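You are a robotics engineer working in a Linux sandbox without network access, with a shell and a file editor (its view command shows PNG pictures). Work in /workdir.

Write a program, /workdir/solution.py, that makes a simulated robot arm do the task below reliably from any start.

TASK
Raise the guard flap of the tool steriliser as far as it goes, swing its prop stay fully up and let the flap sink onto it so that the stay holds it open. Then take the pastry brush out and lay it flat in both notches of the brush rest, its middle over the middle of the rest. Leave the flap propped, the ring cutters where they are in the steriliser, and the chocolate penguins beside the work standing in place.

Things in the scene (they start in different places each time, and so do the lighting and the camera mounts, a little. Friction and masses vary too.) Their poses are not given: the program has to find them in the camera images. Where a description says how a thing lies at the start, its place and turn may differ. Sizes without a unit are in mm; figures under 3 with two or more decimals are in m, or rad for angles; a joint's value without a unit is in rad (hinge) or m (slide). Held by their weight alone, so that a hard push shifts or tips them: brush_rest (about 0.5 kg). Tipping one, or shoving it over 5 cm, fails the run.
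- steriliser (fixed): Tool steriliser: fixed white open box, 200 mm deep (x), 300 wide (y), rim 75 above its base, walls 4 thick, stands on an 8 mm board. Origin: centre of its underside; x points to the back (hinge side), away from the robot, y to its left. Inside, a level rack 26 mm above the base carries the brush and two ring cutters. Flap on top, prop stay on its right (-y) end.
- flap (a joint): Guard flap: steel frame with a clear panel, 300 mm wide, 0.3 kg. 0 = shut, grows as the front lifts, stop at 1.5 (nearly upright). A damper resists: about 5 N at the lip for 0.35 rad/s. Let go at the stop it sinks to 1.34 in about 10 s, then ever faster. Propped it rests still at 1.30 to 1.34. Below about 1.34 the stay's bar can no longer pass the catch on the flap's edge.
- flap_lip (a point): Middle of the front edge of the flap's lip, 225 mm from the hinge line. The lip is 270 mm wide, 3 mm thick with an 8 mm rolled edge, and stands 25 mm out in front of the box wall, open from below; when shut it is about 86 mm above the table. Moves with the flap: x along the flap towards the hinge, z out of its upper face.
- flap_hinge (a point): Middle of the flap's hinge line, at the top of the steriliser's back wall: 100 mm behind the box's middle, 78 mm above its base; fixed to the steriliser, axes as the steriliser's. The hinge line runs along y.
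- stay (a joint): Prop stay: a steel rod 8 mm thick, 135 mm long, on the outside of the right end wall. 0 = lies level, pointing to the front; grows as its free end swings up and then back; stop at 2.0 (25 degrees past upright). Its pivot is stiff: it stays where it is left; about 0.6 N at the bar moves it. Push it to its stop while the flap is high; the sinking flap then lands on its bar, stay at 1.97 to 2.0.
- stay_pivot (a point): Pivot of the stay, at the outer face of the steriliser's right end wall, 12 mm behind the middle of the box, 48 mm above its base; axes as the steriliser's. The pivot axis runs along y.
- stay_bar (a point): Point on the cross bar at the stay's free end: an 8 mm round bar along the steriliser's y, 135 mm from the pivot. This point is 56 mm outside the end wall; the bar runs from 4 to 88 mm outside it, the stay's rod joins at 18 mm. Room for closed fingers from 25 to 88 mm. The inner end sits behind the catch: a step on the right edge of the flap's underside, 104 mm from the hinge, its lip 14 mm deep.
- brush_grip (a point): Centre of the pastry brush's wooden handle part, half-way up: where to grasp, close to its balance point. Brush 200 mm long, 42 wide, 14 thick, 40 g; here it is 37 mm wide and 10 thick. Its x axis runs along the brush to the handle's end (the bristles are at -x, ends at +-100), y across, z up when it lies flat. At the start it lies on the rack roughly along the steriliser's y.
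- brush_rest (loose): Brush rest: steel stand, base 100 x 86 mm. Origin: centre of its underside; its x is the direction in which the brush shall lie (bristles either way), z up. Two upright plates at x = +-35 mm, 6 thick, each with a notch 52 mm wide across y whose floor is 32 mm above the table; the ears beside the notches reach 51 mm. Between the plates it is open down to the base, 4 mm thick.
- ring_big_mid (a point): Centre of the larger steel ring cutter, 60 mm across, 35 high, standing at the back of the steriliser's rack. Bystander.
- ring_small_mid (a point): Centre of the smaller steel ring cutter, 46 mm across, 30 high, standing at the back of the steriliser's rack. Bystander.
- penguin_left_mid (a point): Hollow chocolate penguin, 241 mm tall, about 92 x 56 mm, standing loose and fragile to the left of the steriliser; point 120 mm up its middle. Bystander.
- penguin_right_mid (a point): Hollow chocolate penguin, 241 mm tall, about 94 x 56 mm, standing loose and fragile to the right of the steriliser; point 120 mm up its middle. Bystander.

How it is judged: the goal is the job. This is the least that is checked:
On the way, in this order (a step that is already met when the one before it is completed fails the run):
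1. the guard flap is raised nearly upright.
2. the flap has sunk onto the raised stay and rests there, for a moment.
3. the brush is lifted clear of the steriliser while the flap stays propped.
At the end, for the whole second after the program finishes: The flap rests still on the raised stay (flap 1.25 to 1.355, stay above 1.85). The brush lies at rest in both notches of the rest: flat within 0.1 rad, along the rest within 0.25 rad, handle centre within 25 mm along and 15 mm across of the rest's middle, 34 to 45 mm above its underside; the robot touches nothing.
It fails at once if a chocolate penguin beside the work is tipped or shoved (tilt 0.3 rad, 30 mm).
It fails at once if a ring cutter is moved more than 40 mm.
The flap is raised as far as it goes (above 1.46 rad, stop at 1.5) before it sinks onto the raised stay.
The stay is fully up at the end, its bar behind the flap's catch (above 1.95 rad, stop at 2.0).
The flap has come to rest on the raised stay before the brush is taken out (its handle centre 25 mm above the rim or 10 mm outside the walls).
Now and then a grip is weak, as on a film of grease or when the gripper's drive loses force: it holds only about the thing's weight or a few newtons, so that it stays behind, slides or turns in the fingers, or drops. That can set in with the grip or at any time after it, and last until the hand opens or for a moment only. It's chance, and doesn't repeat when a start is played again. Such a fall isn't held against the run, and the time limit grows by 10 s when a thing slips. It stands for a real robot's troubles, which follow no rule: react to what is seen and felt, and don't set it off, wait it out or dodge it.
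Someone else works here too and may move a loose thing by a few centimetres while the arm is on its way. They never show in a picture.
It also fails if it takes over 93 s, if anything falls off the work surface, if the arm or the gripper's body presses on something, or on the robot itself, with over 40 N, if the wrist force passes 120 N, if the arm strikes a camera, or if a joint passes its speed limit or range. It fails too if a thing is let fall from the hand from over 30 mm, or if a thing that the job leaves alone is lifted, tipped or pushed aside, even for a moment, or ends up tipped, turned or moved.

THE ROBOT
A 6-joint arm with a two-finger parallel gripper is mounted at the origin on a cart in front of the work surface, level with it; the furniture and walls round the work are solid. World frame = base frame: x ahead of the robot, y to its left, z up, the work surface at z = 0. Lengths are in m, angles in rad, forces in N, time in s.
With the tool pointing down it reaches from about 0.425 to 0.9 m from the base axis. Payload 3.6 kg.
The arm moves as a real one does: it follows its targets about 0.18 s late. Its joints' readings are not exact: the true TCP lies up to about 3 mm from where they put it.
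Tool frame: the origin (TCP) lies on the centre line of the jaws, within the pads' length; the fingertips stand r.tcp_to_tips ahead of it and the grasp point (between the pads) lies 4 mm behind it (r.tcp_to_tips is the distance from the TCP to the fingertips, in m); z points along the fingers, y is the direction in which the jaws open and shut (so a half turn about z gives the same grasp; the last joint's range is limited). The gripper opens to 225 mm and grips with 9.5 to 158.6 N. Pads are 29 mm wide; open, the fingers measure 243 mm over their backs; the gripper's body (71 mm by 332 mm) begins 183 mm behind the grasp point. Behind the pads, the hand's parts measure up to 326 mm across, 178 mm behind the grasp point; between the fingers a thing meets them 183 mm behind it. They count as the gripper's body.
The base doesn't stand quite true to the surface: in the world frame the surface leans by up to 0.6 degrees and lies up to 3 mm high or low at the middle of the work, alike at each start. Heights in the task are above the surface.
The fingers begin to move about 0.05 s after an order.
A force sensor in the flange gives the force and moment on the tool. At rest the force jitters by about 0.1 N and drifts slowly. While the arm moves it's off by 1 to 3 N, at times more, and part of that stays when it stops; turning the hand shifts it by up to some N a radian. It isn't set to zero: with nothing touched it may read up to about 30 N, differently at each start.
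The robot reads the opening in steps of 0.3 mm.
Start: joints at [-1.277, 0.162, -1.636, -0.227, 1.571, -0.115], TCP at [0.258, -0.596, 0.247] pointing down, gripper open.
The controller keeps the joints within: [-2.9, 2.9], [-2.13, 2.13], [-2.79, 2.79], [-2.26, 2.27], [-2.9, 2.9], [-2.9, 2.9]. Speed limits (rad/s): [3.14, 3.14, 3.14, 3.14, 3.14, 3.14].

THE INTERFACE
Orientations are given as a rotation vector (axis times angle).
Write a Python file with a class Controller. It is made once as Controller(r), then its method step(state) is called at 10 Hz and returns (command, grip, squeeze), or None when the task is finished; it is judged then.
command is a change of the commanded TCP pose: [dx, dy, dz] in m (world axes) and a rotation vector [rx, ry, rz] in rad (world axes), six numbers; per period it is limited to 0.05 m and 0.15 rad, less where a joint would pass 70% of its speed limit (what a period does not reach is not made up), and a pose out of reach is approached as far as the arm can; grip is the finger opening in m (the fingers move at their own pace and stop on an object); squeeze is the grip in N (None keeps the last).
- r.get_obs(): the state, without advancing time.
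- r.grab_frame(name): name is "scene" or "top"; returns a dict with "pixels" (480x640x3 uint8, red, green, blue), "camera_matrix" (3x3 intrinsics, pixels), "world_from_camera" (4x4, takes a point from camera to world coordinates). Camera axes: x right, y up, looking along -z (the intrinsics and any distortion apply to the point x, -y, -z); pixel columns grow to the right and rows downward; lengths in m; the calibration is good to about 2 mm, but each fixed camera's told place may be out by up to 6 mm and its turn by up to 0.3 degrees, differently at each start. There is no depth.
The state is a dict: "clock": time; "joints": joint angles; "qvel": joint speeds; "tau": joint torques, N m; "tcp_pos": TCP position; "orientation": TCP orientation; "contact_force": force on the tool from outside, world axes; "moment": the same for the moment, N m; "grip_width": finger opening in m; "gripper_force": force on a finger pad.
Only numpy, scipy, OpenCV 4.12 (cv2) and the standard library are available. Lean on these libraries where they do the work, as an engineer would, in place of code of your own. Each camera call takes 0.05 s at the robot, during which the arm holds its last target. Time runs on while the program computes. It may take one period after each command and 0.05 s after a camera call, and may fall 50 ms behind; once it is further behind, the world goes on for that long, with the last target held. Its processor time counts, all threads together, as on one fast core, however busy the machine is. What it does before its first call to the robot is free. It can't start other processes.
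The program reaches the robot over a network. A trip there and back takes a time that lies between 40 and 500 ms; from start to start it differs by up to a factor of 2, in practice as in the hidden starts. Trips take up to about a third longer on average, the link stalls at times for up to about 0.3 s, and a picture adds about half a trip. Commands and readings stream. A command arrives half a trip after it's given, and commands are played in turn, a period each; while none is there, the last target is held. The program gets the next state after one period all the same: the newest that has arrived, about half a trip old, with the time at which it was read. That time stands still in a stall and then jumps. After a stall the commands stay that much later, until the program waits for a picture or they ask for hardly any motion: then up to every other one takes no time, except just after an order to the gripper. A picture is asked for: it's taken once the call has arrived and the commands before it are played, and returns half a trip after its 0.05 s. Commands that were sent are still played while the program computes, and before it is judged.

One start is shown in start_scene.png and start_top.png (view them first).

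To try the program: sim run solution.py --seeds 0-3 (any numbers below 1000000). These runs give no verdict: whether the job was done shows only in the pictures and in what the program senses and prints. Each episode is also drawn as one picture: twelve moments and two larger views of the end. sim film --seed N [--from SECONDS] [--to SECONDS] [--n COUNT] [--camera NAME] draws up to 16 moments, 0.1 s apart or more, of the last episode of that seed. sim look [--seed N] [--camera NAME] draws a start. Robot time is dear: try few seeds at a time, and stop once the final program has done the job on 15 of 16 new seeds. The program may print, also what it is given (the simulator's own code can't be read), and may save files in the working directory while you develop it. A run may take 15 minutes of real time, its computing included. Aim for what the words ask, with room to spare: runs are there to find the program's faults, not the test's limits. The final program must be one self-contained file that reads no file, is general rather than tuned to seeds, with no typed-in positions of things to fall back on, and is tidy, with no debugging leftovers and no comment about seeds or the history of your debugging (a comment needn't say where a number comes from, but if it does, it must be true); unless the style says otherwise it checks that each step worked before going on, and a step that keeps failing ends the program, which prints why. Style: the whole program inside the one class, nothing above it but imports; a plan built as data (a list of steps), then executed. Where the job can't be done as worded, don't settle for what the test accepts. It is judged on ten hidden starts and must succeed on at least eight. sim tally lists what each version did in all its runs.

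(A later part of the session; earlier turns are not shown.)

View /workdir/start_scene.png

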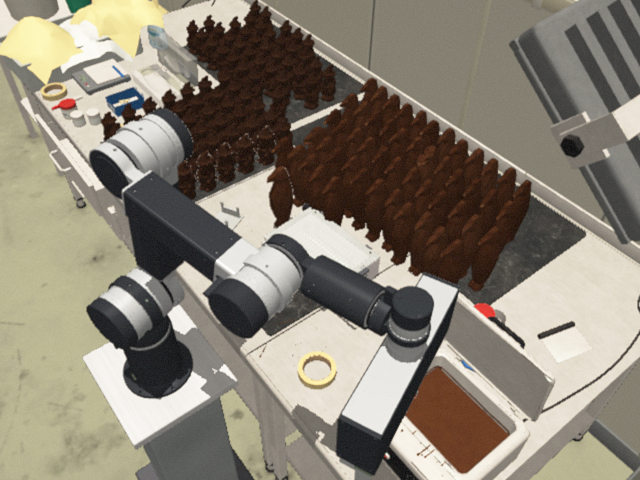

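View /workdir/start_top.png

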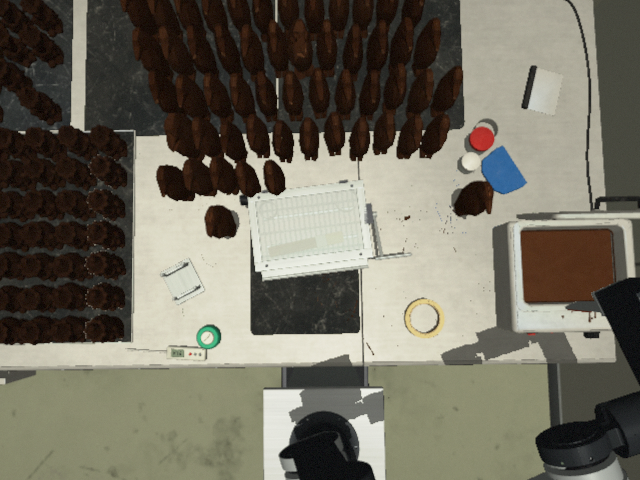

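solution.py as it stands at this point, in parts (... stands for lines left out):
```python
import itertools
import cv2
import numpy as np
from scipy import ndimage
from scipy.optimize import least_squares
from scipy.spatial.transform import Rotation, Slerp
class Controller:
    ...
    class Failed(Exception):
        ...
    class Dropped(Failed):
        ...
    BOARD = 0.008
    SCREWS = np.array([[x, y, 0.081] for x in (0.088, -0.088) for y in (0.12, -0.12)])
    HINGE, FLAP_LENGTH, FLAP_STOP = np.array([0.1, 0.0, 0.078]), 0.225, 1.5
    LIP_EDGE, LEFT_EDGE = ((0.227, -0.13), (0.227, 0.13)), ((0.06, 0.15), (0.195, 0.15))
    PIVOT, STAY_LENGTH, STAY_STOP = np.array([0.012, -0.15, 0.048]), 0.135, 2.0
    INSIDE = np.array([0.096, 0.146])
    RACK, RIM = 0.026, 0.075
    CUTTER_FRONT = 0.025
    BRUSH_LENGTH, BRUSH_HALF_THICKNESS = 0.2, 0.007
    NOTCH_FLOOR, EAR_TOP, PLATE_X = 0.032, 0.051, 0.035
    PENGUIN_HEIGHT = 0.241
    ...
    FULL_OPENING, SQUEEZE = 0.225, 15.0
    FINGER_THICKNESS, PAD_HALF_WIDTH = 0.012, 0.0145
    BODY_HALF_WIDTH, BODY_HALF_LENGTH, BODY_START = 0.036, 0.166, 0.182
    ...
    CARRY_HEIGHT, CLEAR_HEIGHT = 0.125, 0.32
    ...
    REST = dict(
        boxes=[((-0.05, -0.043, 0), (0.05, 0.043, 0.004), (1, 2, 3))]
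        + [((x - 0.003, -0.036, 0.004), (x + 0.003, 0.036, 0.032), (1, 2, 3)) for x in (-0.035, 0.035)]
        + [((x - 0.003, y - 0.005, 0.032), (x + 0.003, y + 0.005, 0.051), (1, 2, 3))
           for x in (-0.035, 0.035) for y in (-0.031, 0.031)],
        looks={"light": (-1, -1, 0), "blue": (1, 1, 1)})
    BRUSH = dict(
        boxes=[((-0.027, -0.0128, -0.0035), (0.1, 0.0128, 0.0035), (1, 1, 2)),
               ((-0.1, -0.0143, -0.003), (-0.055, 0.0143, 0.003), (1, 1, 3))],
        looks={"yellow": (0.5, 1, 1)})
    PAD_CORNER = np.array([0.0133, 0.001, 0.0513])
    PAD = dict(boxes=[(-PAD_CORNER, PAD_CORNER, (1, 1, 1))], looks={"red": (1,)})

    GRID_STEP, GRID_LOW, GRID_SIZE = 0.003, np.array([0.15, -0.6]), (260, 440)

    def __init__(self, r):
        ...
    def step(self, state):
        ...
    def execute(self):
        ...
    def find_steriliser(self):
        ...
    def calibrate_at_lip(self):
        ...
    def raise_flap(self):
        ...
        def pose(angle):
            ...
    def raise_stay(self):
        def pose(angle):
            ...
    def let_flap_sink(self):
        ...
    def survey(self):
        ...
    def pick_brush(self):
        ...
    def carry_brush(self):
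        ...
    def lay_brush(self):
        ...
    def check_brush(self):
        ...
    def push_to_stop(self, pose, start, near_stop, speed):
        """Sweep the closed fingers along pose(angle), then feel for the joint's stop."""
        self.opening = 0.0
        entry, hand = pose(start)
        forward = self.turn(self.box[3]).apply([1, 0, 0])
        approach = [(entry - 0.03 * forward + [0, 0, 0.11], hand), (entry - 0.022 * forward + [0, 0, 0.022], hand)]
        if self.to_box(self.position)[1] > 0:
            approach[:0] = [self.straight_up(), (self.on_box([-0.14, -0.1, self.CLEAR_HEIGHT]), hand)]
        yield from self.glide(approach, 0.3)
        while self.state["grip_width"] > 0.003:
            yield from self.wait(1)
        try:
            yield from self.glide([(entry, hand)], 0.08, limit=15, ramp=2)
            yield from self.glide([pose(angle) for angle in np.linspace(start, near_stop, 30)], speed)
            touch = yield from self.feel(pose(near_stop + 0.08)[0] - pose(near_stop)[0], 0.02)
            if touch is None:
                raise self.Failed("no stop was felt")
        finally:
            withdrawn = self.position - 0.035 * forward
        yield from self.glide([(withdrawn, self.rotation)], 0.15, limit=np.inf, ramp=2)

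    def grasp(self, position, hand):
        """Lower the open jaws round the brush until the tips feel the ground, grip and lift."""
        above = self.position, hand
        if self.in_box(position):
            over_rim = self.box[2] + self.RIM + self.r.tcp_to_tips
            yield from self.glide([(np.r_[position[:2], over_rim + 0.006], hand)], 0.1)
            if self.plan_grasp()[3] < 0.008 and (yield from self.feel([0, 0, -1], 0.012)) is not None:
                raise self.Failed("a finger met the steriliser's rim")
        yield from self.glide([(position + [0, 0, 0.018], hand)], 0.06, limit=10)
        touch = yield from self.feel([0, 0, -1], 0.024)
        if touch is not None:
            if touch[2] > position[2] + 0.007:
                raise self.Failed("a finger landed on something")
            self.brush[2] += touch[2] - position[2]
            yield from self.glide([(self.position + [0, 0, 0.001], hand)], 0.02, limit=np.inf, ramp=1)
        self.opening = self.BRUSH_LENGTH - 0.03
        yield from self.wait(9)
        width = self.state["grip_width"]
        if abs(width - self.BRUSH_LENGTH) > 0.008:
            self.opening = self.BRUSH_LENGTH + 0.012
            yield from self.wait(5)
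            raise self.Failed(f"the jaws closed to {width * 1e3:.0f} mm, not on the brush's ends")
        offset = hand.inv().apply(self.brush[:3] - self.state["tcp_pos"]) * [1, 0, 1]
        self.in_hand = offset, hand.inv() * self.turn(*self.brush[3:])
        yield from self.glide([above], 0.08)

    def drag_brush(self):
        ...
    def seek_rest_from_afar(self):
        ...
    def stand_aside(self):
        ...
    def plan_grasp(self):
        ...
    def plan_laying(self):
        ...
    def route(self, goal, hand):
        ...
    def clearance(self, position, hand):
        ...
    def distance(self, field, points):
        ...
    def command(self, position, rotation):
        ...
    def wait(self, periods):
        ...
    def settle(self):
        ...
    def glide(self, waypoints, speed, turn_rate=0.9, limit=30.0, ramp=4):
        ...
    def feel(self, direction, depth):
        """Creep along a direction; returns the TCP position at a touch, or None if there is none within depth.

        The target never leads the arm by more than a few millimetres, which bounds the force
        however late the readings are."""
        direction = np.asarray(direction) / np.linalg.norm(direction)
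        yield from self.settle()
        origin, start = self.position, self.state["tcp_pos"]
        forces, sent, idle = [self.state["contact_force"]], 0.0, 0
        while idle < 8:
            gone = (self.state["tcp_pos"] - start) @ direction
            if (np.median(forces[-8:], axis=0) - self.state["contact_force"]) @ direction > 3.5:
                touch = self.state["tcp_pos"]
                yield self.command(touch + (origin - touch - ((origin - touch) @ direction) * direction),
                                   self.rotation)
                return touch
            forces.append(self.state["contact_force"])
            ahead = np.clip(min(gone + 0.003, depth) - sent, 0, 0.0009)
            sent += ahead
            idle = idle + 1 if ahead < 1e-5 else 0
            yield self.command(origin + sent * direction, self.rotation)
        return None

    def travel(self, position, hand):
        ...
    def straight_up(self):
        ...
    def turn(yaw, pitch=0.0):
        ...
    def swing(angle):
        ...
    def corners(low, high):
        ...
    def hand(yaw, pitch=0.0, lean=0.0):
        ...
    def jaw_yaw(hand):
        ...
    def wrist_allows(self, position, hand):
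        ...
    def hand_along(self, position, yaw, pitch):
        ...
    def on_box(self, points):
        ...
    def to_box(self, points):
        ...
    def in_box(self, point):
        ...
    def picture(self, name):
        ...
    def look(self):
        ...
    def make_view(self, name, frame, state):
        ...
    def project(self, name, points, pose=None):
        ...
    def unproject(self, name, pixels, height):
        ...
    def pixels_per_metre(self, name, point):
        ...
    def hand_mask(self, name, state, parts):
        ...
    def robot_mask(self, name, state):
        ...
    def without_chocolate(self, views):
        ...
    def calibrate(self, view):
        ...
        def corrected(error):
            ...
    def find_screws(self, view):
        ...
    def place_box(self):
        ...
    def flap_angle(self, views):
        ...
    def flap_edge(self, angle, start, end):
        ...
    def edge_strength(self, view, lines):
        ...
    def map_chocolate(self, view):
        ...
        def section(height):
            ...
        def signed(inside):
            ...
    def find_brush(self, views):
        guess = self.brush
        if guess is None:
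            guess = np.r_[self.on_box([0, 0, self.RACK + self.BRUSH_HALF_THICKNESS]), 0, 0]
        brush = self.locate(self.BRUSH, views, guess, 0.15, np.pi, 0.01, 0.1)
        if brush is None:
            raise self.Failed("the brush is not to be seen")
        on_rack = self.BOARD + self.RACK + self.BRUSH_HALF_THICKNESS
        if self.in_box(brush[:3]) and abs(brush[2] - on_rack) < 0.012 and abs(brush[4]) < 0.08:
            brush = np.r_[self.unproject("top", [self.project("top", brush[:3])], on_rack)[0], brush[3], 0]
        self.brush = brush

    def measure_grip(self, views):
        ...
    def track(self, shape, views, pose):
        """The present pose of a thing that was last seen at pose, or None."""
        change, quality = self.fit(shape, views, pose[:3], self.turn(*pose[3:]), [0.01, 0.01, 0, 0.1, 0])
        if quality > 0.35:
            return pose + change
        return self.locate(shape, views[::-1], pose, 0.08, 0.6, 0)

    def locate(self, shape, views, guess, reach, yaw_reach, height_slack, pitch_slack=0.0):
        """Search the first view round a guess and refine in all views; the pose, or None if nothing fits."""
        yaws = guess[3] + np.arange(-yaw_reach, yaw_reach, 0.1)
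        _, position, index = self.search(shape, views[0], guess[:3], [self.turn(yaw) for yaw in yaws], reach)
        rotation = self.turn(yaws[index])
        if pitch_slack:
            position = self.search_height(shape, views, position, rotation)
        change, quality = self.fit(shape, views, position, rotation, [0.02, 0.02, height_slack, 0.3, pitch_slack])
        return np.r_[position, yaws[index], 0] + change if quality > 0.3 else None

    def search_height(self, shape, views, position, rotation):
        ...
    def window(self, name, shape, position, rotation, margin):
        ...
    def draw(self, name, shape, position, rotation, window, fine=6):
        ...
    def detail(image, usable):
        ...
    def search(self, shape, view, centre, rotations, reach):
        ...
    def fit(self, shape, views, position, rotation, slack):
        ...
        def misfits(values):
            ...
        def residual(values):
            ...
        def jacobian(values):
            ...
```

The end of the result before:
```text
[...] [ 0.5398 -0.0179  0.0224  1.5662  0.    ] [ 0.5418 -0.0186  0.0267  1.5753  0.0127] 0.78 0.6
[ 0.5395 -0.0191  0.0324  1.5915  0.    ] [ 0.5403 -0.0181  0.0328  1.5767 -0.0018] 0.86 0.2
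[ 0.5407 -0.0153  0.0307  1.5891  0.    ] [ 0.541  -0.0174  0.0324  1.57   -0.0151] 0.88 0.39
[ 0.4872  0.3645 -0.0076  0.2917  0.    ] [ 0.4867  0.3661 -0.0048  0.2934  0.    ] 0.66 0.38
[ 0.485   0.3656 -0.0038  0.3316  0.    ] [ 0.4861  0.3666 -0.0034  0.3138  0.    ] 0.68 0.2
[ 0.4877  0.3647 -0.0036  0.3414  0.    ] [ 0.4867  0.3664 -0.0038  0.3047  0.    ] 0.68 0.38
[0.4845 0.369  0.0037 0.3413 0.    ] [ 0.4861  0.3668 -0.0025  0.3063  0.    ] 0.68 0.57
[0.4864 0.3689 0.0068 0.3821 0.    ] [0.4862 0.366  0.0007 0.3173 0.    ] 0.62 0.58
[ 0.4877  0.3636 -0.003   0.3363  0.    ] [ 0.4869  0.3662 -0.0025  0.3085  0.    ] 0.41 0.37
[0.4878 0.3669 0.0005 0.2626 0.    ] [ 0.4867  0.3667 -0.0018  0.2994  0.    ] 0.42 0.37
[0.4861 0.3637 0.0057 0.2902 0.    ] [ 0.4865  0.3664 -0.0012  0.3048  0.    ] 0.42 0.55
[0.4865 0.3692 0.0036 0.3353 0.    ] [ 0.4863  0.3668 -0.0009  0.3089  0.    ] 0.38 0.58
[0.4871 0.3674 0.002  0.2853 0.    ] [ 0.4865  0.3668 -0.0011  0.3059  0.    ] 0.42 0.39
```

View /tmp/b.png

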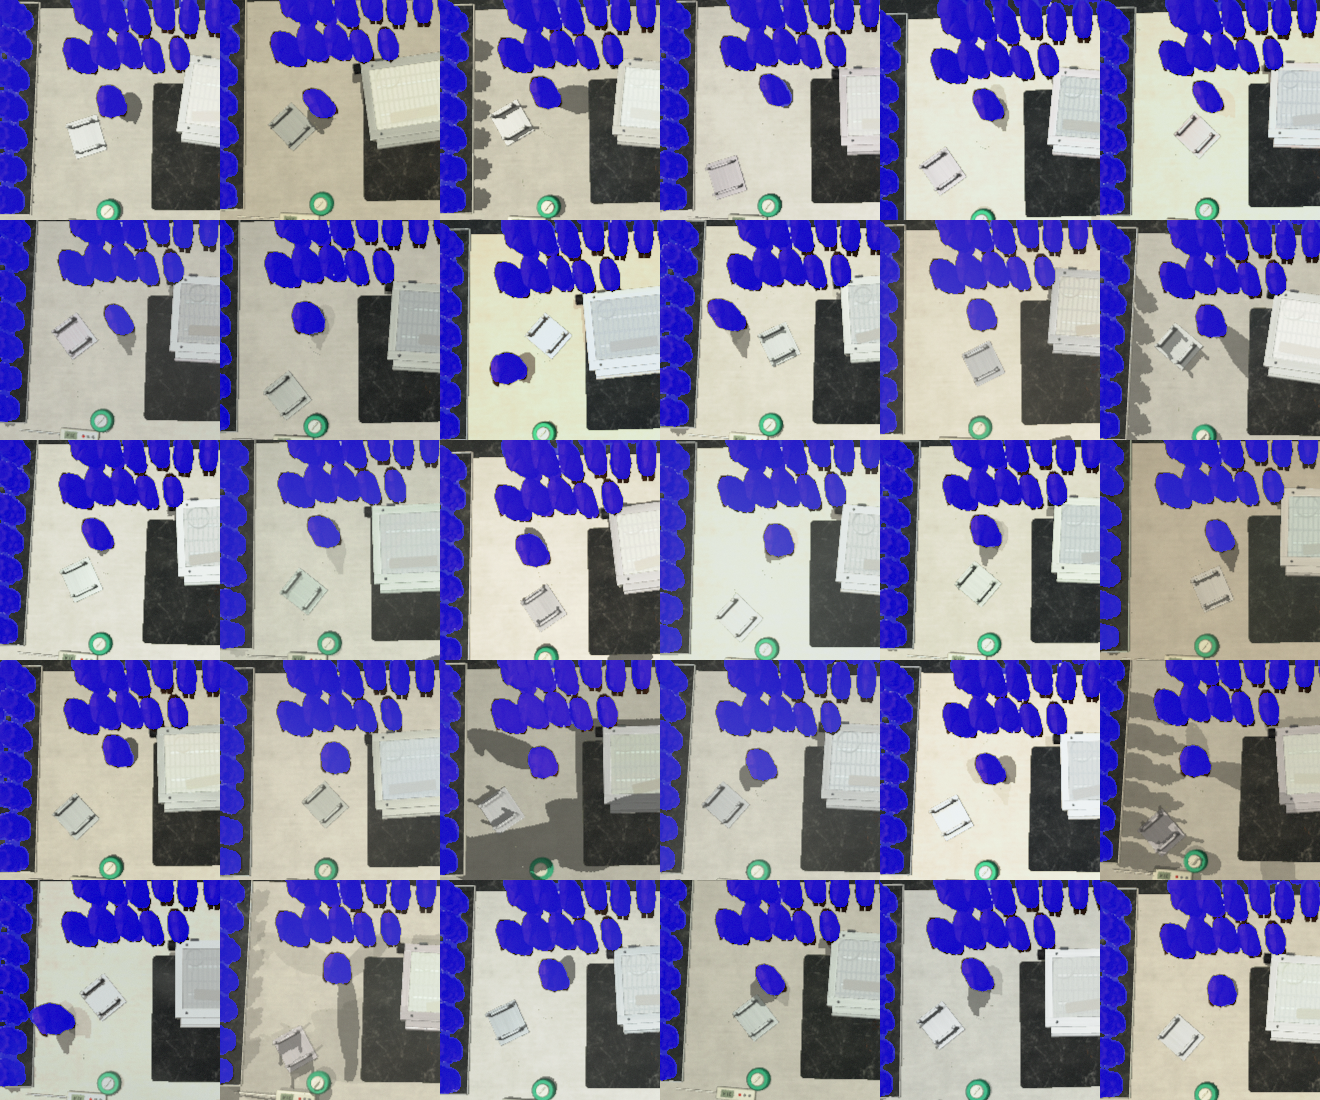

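```bash
cd /workdir; python3 - <<'E'
s=open('solution.py').read()
def rep(a,b):
    global s
    assert s.count(a)==1,(s.count(a),a)
    s=s.replace(a,b)
rep('''((-0.027, -0.0128, -0.0035), (0.1, 0.0128, 0.0035), (1, 1, 2))''','''((-0.027, -0.0128, -0.002), (0.1, 0.0128, 0.0035), (1, 1, 1))''')
rep('''((-0.1, -0.0143, -0.003), (-0.055, 0.0143, 0.003), (1, 1, 3))''','''((-0.1, -0.0143, -0.002), (-0.055, 0.0143, 0.003), (2, 2, 2))''')
rep('(0.5, 1, 1)','(1, 1)')
rep('''        on_rack = self.BOARD + self.RACK + self.BRUSH_HALF_THICKNESS
        if self.in_box(brush[:3]) and abs(brush[2] - on_rack) < 0.012 and abs(brush[4]) < 0.08:
            brush = np.r_[self.unproject("top", [self.project("top", brush[:3])], on_rack)[0], brush[3], 0]
''','''        if abs(brush[4]) < 0.05:
            brush[4] = 0
''')
rep('''        try:
            yield from self.glide([(entry, hand)], 0.08, limit=15, ramp=2)
            yield from self.glide([pose(angle) for angle in np.linspace(start, near_stop, 30)], speed)
            touch = yield from self.feel(pose(near_stop + 0.08)[0] - pose(near_stop)[0], 0.02)
            if touch is None:
                raise self.Failed("no stop was felt")
        finally:
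            withdrawn = self.position - 0.035 * forward
        yield from self.glide([(withdrawn, self.rotation)], 0.15, limit=np.inf, ramp=2)
''','''        failure = None
        try:
            yield from self.glide([(entry, hand)], 0.08, limit=15, ramp=2)
            yield from self.glide([pose(angle) for angle in np.linspace(start, near_stop, 30)], speed)
            if (yield from self.feel(pose(near_stop + 0.08)[0] - pose(near_stop)[0], 0.02)) is None:
                failure = self.Failed("no stop was felt")
        except self.Failed as hit:
            failure = hit
        yield from self.glide([(self.position - 0.035 * forward, self.rotation)], 0.15, limit=np.inf, ramp=2)
        if failure:
            raise failure
''')
rep("position + [0, 0, 0.018], hand)], 0.06","position + [0, 0, 0.021], hand)], 0.06")
rep("self.feel([0, 0, -1], 0.024)","self.feel([0, 0, -1], 0.028)")
rep("position[2] + 0.007:","position[2] + 0.011:")
open('solution.py','w').write(s)
E
cat > dev/wrap.py <<'E'


import pickle, time
np.set_printoptions(precision=4, suppress=True, linewidth=170)
Base = Controller
class Controller(Base):
    def __init__(s, r):
        s.log, s.frames, s.tag = [], [], ''
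        super().__init__(r)
        s.plan = [(n, s.named(n, a), f, t) for n, a, f, t in s.plan]
    def say(s, *a): print('%5.1f' % s.state['clock'], *a)
    def named(s, n, a):
        def run():
            s.tag = n; s.say('==', n)
            yield from a()
        return run
    def step(s, st):
        out = super().step(st)
        s.log.append(dict(st, cmd=s.position.copy(), tag=s.tag, opening=s.opening))
        if out is None:
            key = int(s.told['top']['world_from_camera'][0, 3] * 1e6); print('key', key, 'box', s.box)
            pickle.dump(dict(log=s.log, frames=s.frames, cameras=s.cameras, box=s.box, rest=s.rest, brush=s.brush), open('data/run_%d.pkl' % key, 'wb'))
        return out
    def make_view(s, n, f, st):
        s.frames.append((n, f, st, s.tag)); return super().make_view(n, f, st)
    def fit(s, shape, views, p, r, slack):
        d, q = super().fit(shape, views, p, r, slack)
        if shape is not s.PAD or q < .8: s.say('  fit', 'rest' if shape is s.REST else 'brush' if shape is s.BRUSH else 'pad', p + d[:3], 'd', d, 'q %.2f' % q)
        return d, q
    def feel(s, d, depth):
        p = s.position; t = yield from super().feel(d, depth)
        s.say('  feel', None if t is None else (t, 'after %.1f mm' % (1e3 * (t - p) @ d / np.linalg.norm(d)))); return t
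    def flap_angle(s, v):
        a = super().flap_angle(v); s.say('  flap %.3f' % a); return a
    def lay_brush(s):
        p, h, _ = s.plan_laying(); s.say('  lay at', p, 'pitch %.2f' % h.apply([0, -1, 0])[2], 'clear', np.array(s.clearance(p, h)), 'in hand', s.in_hand[0], 'w', s.state['grip_width'])
        yield from super().lay_brush()
    def grasp(s, p, h):
        s.say('  grasp', p, 'open %.4f room %.4f' % s.plan_grasp()[2:]); yield from super().grasp(p, h)
    def check_brush(s):
        try: yield from super().check_brush()
        finally: s.say('  in rest frame', s.turn(-s.rest[3]).apply(s.brush[:3] - s.rest[:3]), 'yaw %.3f pitch %.3f' % (np.sin(s.brush[3] - s.rest[3]), s.brush[4]))
E
cat > dev/go.sh <<'E'
#!/bin/bash
cd /workdir; cat solution.py dev/wrap.py $2 > dev/dbg.py; sim run dev/dbg.py --seeds $1
E
chmod +x dev/go.sh; dev/go.sh 0
```

```text
seed 0: ran (55.63 s, 1.21 s of it while the program computed)
  peaks (forces smoothed over 0.04 s; joint_speed as a share of its limit): {'wrist_N': 41.42, 'joint_speed': 0.43}
  printed:
      0.0 == find steriliser
      0.1 == calibrate
      3.5 == raise flap
     11.5   feel (array([ 0.6342, -0.1372,  0.2927]), 'after 10.7 mm')
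     11.9 == raise stay
     18.4   feel (array([ 0.6025, -0.2563,  0.1706]), 'after 11.3 mm')
     18.8 == let flap sink
     22.7   flap 1.336
     24.2   flap 1.324
     25.6   flap 1.324
     25.6 == survey
     26.0   fit brush [ 0.5414 -0.018   0.0326] d [-0.0004 -0.0004 -0.0024  0.0137 -0.0105] q 0.87
     26.0   fit rest [ 0.4866  0.3666 -0.0031] d [-0.0004  0.0016 -0.0031 -0.0141  0.    ] q 0.48
     26.0 == pick brush
     30.1   fit brush [ 0.5405 -0.0175  0.0326] d [-0.001   0.0005  0.      0.0015  0.    ] q 0.77
     30.1   grasp [ 0.5414 -0.0212  0.0336] open 0.2187 room 0.0062
     33.7   feel None
     36.9   feel (array([ 0.5416, -0.0215,  0.0408]), 'after 13.7 mm')
     39.3 == carry brush
     44.0   fit brush [0.4866 0.3666 0.1238] d [ 0.      0.0004 -0.0009 -0.0039  0.    ] q 0.75
     44.0   fit rest [ 0.4865  0.3668 -0.0031] d [-0.      0.0002  0.     -0.0005  0.    ] q 0.34
     44.0   fit rest [ 0.4865  0.3668 -0.0031] d [-0.      0.0002  0.     -0.0005  0.    ] q 0.34
     44.0 == lay brush
     44.0   lay at [0.4868 0.3654 0.0373] pitch 0.00 clear [0.0432 0.0173] in hand [-0.0012 -0.0002  0.0014] w 0.19944
     49.1   feel (array([0.4872, 0.3654, 0.0399]), 'after 22.4 mm')
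     50.6 == check brush
     53.7   fit brush [0.4873 0.3683 0.0369] d [ 0.0001 -0.0038  0.0119  0.0495 -0.0457] q 0.79
     53.7   in rest frame [0.0012 0.0014 0.04  ] yaw 0.008 pitch 0.000
    53.7 s: the flap is propped and the brush lies in the rest.
    key 410979 box [ 0.5759 -0.0438  0.008  -0.1381]
seed 0 drawn, picture: /workdir/pics/film_3_0.png
1 run
```

View /workdir/pics/film_3_0.png

```bash
cd /workdir; cat > dev/show2.py <<'E'
import pickle,cv2,numpy as np,sys
import matplotlib
E
cat > dev/show2.py <<'E'
import pickle,cv2,numpy as np,sys
D=pickle.load(open('data/run_%s.pkl'%sys.argv[1],'rb'));F=D['frames']
tags=sys.argv[2:] or ['pick brush','carry brush','check brush']
sel=[f for f in F if f[3] in tags][-8:]
z=lambda f:cv2.resize(f[1]['pixels'][150:350,100:420] if f[0]=='top' else f[1]['pixels'][110:310,130:450],None,fx=2.5,fy=2.5,interpolation=cv2.INTER_CUBIC)
cv2.imwrite('/tmp/a.png',np.vstack([np.hstack([z(sel[i]),z(sel[i+1])]) for i in range(0,len(sel),2)])[...,::-1])
L=D['log'];f=np.array([l['contact_force'] for l in L]);d=np.linalg.norm(f[6:]-f[:-6],axis=1)
last=-9
for i in np.nonzero(d>10)[0]:
    if i-last>12: print(round(L[i+6]['clock'],1),L[i+6]['tag'],'peak %.0f'%d[i:i+6].max(),L[i+6]['tcp_pos'].round(3));last=i
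E
python3 dev/show2.py 410979
```

View /tmp/a.png

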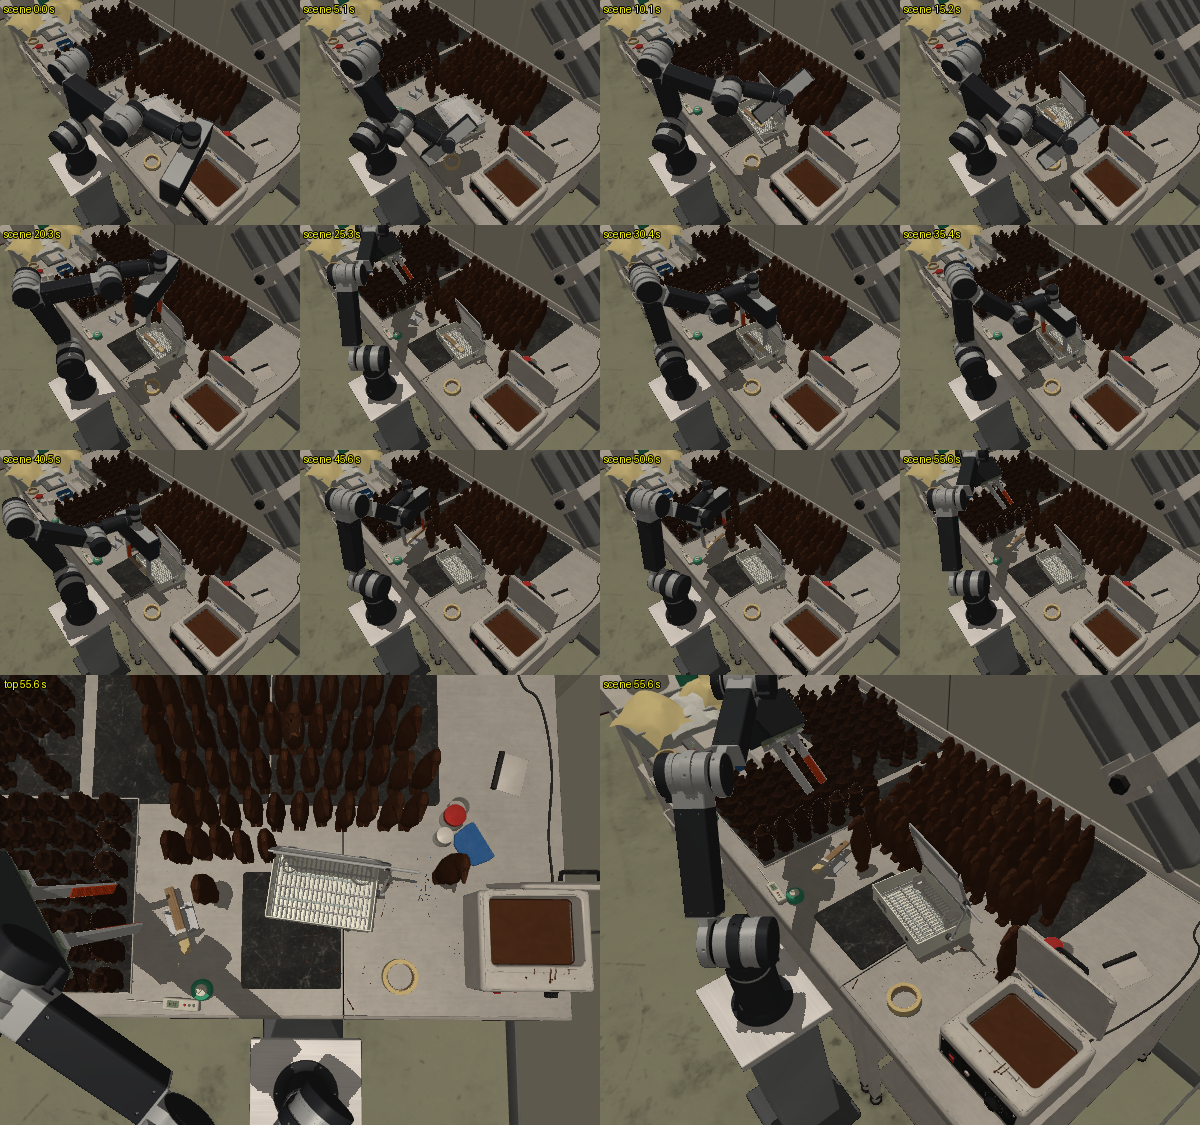

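```text
11.5 raise flap peak 27 [ 0.635 -0.137  0.293]
18.4 raise stay peak 17 [ 0.603 -0.256  0.17 ]
36.8 pick brush peak 43 [ 0.542 -0.021  0.041]
38.1 pick brush peak 18 [ 0.542 -0.02   0.04 ]
49.1 lay brush peak 16 [0.488 0.366 0.04 ]
```

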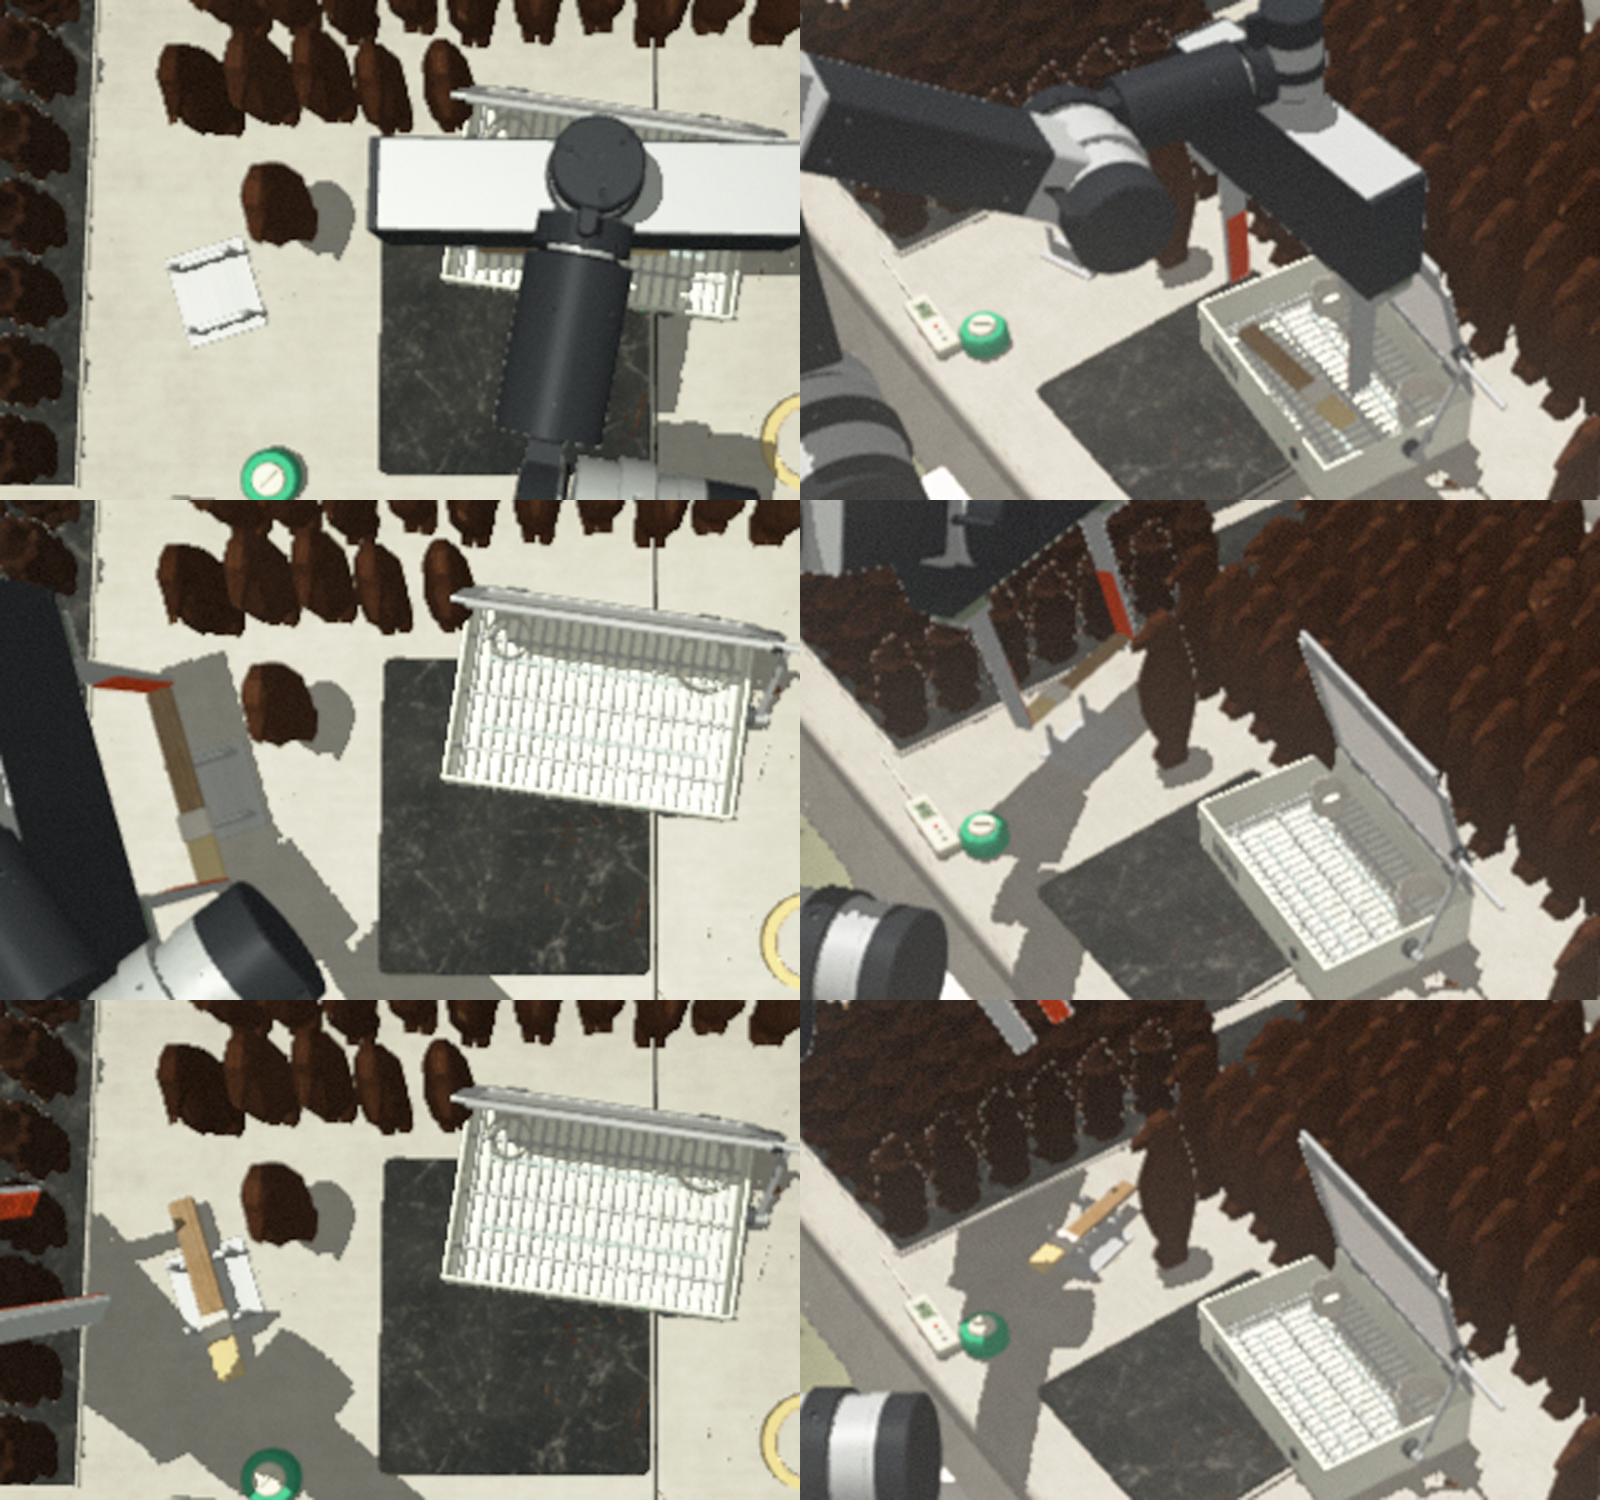

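```bash
cd /workdir; python3 - <<'E'
s=open('solution.py').read()
def rep(a,b):
    global s
    assert s.count(a)==1,(s.count(a),a)
    s=s.replace(a,b)
rep("min(gone + 0.003, depth) - sent, 0, 0.0009)","min(gone + 0.0025, depth) - sent, 0, 0.0007)")
rep("self.position + [0, 0, 0.001], hand)], 0.02","self.position + [0, 0, 0.002], hand)], 0.02")
rep("while idle < 8:","while idle < 8 and (sent < depth - 1e-5 or idle < 5):")
rep("quality > 0.35","quality > 0.27");rep("quality > 0.3 else","quality > 0.25 else")
open('solution.py','w').write(s)
E
dev/go.sh 8,9,14,20 || true
```

```text
seed 8: ran (60.29 s, 1.48 s of it while the program computed)
  peaks (forces smoothed over 0.04 s; joint_speed as a share of its limit): {'wrist_N': 31.26, 'joint_speed': 0.46}; upsets: ['brush_rest was moved 16 mm at 45.5 s']
  printed:
      0.0 == find steriliser
      0.1 == calibrate
      3.6 == raise flap
     11.9   feel (array([ 0.637 , -0.0503,  0.2928]), 'after 10.4 mm')
     12.3 == raise stay
     19.2   feel (array([ 0.6324, -0.1736,  0.1705]), 'after 11.2 mm')
     19.6 == let flap sink
     23.3   flap 1.320
     24.8   flap 1.344
     26.3   flap 1.310
     27.8   flap 1.338
     29.3   flap 1.334
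     29.3 == survey
     29.7   fit brush [0.5232 0.0194 0.0429] d [-0.0002 -0.0014  0.0079  0.0234 -0.0102] q 0.77
     29.7   fit rest [ 0.5518  0.2897 -0.0003] d [ 0.0005 -0.001  -0.0003  0.0075  0.    ] q 0.63
     29.7 == pick brush
     33.5   fit brush [0.5205 0.0164 0.0429] d [-0.0027 -0.0029  0.      0.0074  0.    ] q 0.56
     34.7   fit brush [0.5199 0.0161 0.0429] d [-0.0006 -0.0004  0.      0.0035  0.    ] q 0.53
     34.7   grasp [0.5205 0.0164 0.0439] open 0.2250 room 0.0130
     40.6   feel (array([0.5206, 0.0164, 0.041 ]), 'after 23.9 mm')
     43.1 == carry brush
     46.9   fit brush [0.553  0.2883 0.1249] d [ 0.0011 -0.0008  0.0001  0.0068  0.    ] q 0.51
     46.9   fit rest [ 0.552   0.2906 -0.0003] d [0.0002 0.001  0.     0.0077 0.    ] q 0.07
     46.9   fit rest [ 0.5599  0.3014 -0.0003] d [-0.0003 -0.0003  0.      0.0124  0.    ] q 0.42
     47.9   fit brush [0.5541 0.2926 0.1249] d [ 0.0007 -0.0007 -0.0001 -0.0077  0.    ] q 0.58
     47.9   fit rest [ 0.5596  0.3011 -0.0003] d [-0.0002 -0.0003  0.      0.0076  0.    ] q 0.42
     47.9 == lay brush
     47.9   lay at [0.5514 0.2951 0.0444] pitch 0.18 clear [0.0103 0.0085] in hand [ 0.0022 -0.0002  0.0012] w 0.19944
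     54.0   feel (array([0.5518, 0.2948, 0.0444]), 'after 25.0 mm')
     55.5 == check brush
     58.5   fit brush [0.5556 0.2954 0.0349] d [ 0.0002  0.0001  0.0049  0.0355 -0.0446] q 0.80
     58.5   in rest frame [-0.0074 -0.0008  0.0352] yaw -0.006 pitch 0.000
    58.5 s: the flap is propped and the brush lies in the rest.
    key 386214 box [0.5605 0.0277 0.008  0.08  ]
seed 9: stopped at 14.32 s: the arm or the gripper's body pressed on something with over 40 N (gripper body/arm wrist3 on melter_c13) (14.32 s)
  peaks (forces smoothed over 0.04 s; joint_speed as a share of its limit): {'wrist_N': 41.0, 'joint_speed': 0.25}
  printed:
      0.0 == find steriliser
      0.1 == calibrate
      3.5 == raise flap
     11.7   feel (array([ 0.664 , -0.1211,  0.2927]), 'after 11.0 mm')
     12.1 == raise stay
seed 14: stopped at 14.32 s: the arm or the gripper's body pressed on something with over 40 N (gripper body/arm wrist3 on melter_c13) (14.32 s, 0.06 s of it while the program computed)
  peaks (forces smoothed over 0.04 s; joint_speed as a share of its limit): {'wrist_N': 44.68, 'joint_speed': 0.25}
  printed:
      0.0 == find steriliser
      0.1 == calibrate
      3.6 == raise flap
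     11.8   feel (array([ 0.6636, -0.1093,  0.2928]), 'after 10.1 mm')
     12.2 == raise stay
seed 20: ran (59.84 s, 1.43 s of it while the program computed)
  peaks (forces smoothed over 0.04 s; joint_speed as a share of its limit): {'wrist_N': 51.06, 'joint_speed': 0.46}; upsets: ['brush_rest was moved 26 mm at 43.4 s']
  printed:
      0.0 == find steriliser
      0.1 == calibrate
      3.5 == raise flap
     11.6   feel (array([ 0.6287, -0.1074,  0.2927]), 'after 9.6 mm')
     12.0 == raise stay
     18.6   feel (array([ 0.6144, -0.23  ,  0.1713]), 'after 9.2 mm')
     19.0 == let flap sink
     22.8   flap 1.354
     24.4   flap 1.342
     25.9   flap 1.340
     25.9 == survey
     26.2   fit brush [ 0.5166 -0.0462  0.0381] d [ 0.0011 -0.0013 -0.0069  0.0365 -0.0026] q 0.81
     26.2   fit rest [ 0.4483  0.4087 -0.0015] d [ 0.0017 -0.0007 -0.0015 -0.0453  0.    ] q 0.48
     26.2 == pick brush
     30.4   fit brush [ 0.5139 -0.0473  0.0381] d [-0.0027 -0.0011  0.     -0.0024  0.    ] q 0.80
     30.4   grasp [ 0.5159 -0.0431  0.0391] open 0.2187 room 0.0062
     33.9   feel None
     38.3   feel (array([ 0.5163, -0.0433,  0.0408]), 'after 19.3 mm')
     40.8 == carry brush
     45.3   fit brush [0.4409 0.4006 0.124 ] d [ 0.0009 -0.0021 -0.0007  0.0016  0.    ] q 0.65
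     45.3   fit rest [ 0.4482  0.4085 -0.0015] d [-0.0001 -0.0003  0.     -0.0011  0.    ] q 0.01
     45.3   fit rest [ 0.4262  0.4241 -0.0015] d [ 0.0014  0.0021  0.     -0.0065  0.    ] q 0.58
     48.1   fit brush [0.4264 0.4233 0.123 ] d [ 0.0001  0.     -0.0011 -0.0037  0.    ] q 0.65
     48.1   fit rest [ 0.4264  0.4246 -0.0015] d [0.0002 0.0005 0.     0.0021 0.    ] q 0.56
     48.1 == lay brush
     48.1   lay at [0.4254 0.4249 0.0467] pitch 0.18 clear [0.0055 0.0071] in hand [0.001  0.0003 0.0029] w 0.19944
     53.5   feel (array([0.4259, 0.4249, 0.0526]), 'after 19.1 mm')
     55.0 == check brush
     58.0   fit brush [0.4266 0.4282 0.0342] d [ 0.0003 -0.0023  0.0092  0.0352 -0.0323] q 0.82
     58.0   in rest frame [0.0025 0.0032 0.0357] yaw -0.006 pitch 0.000
    58.0 s: the flap is propped and the brush lies in the rest.
    key 417362 box [ 0.559  -0.0247  0.008   0.0079]
seed 8 drawn, picture: /workdir/pics/film_7_8.png
seed 9 drawn, picture: /workdir/pics/film_7_9.png
seed 14 drawn, picture: /workdir/pics/film_7_14.png
seed 20 drawn, picture: /workdir/pics/film_7_20.png
4 run
```

View /workdir/pics/film_7_9.png

```bash
cd /workdir; python3 -c "
import pickle,cv2,numpy as np
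D=pickle.load(open('data/run_410979.pkl','rb'));F=D['frames'][-2:]
cv2.imwrite('/tmp/a.png',np.hstack([cv2.resize(F[0][1]['pixels'][160:380,440:640],None,fx=4,fy=4,interpolation=cv2.INTER_CUBIC),cv2.resize(F[1][1]['pixels'][260:480,360:580],None,fx=4,fy=4,interpolation=cv2.INTER_CUBIC)])[...,::-1])"
```

View /tmp/a.png

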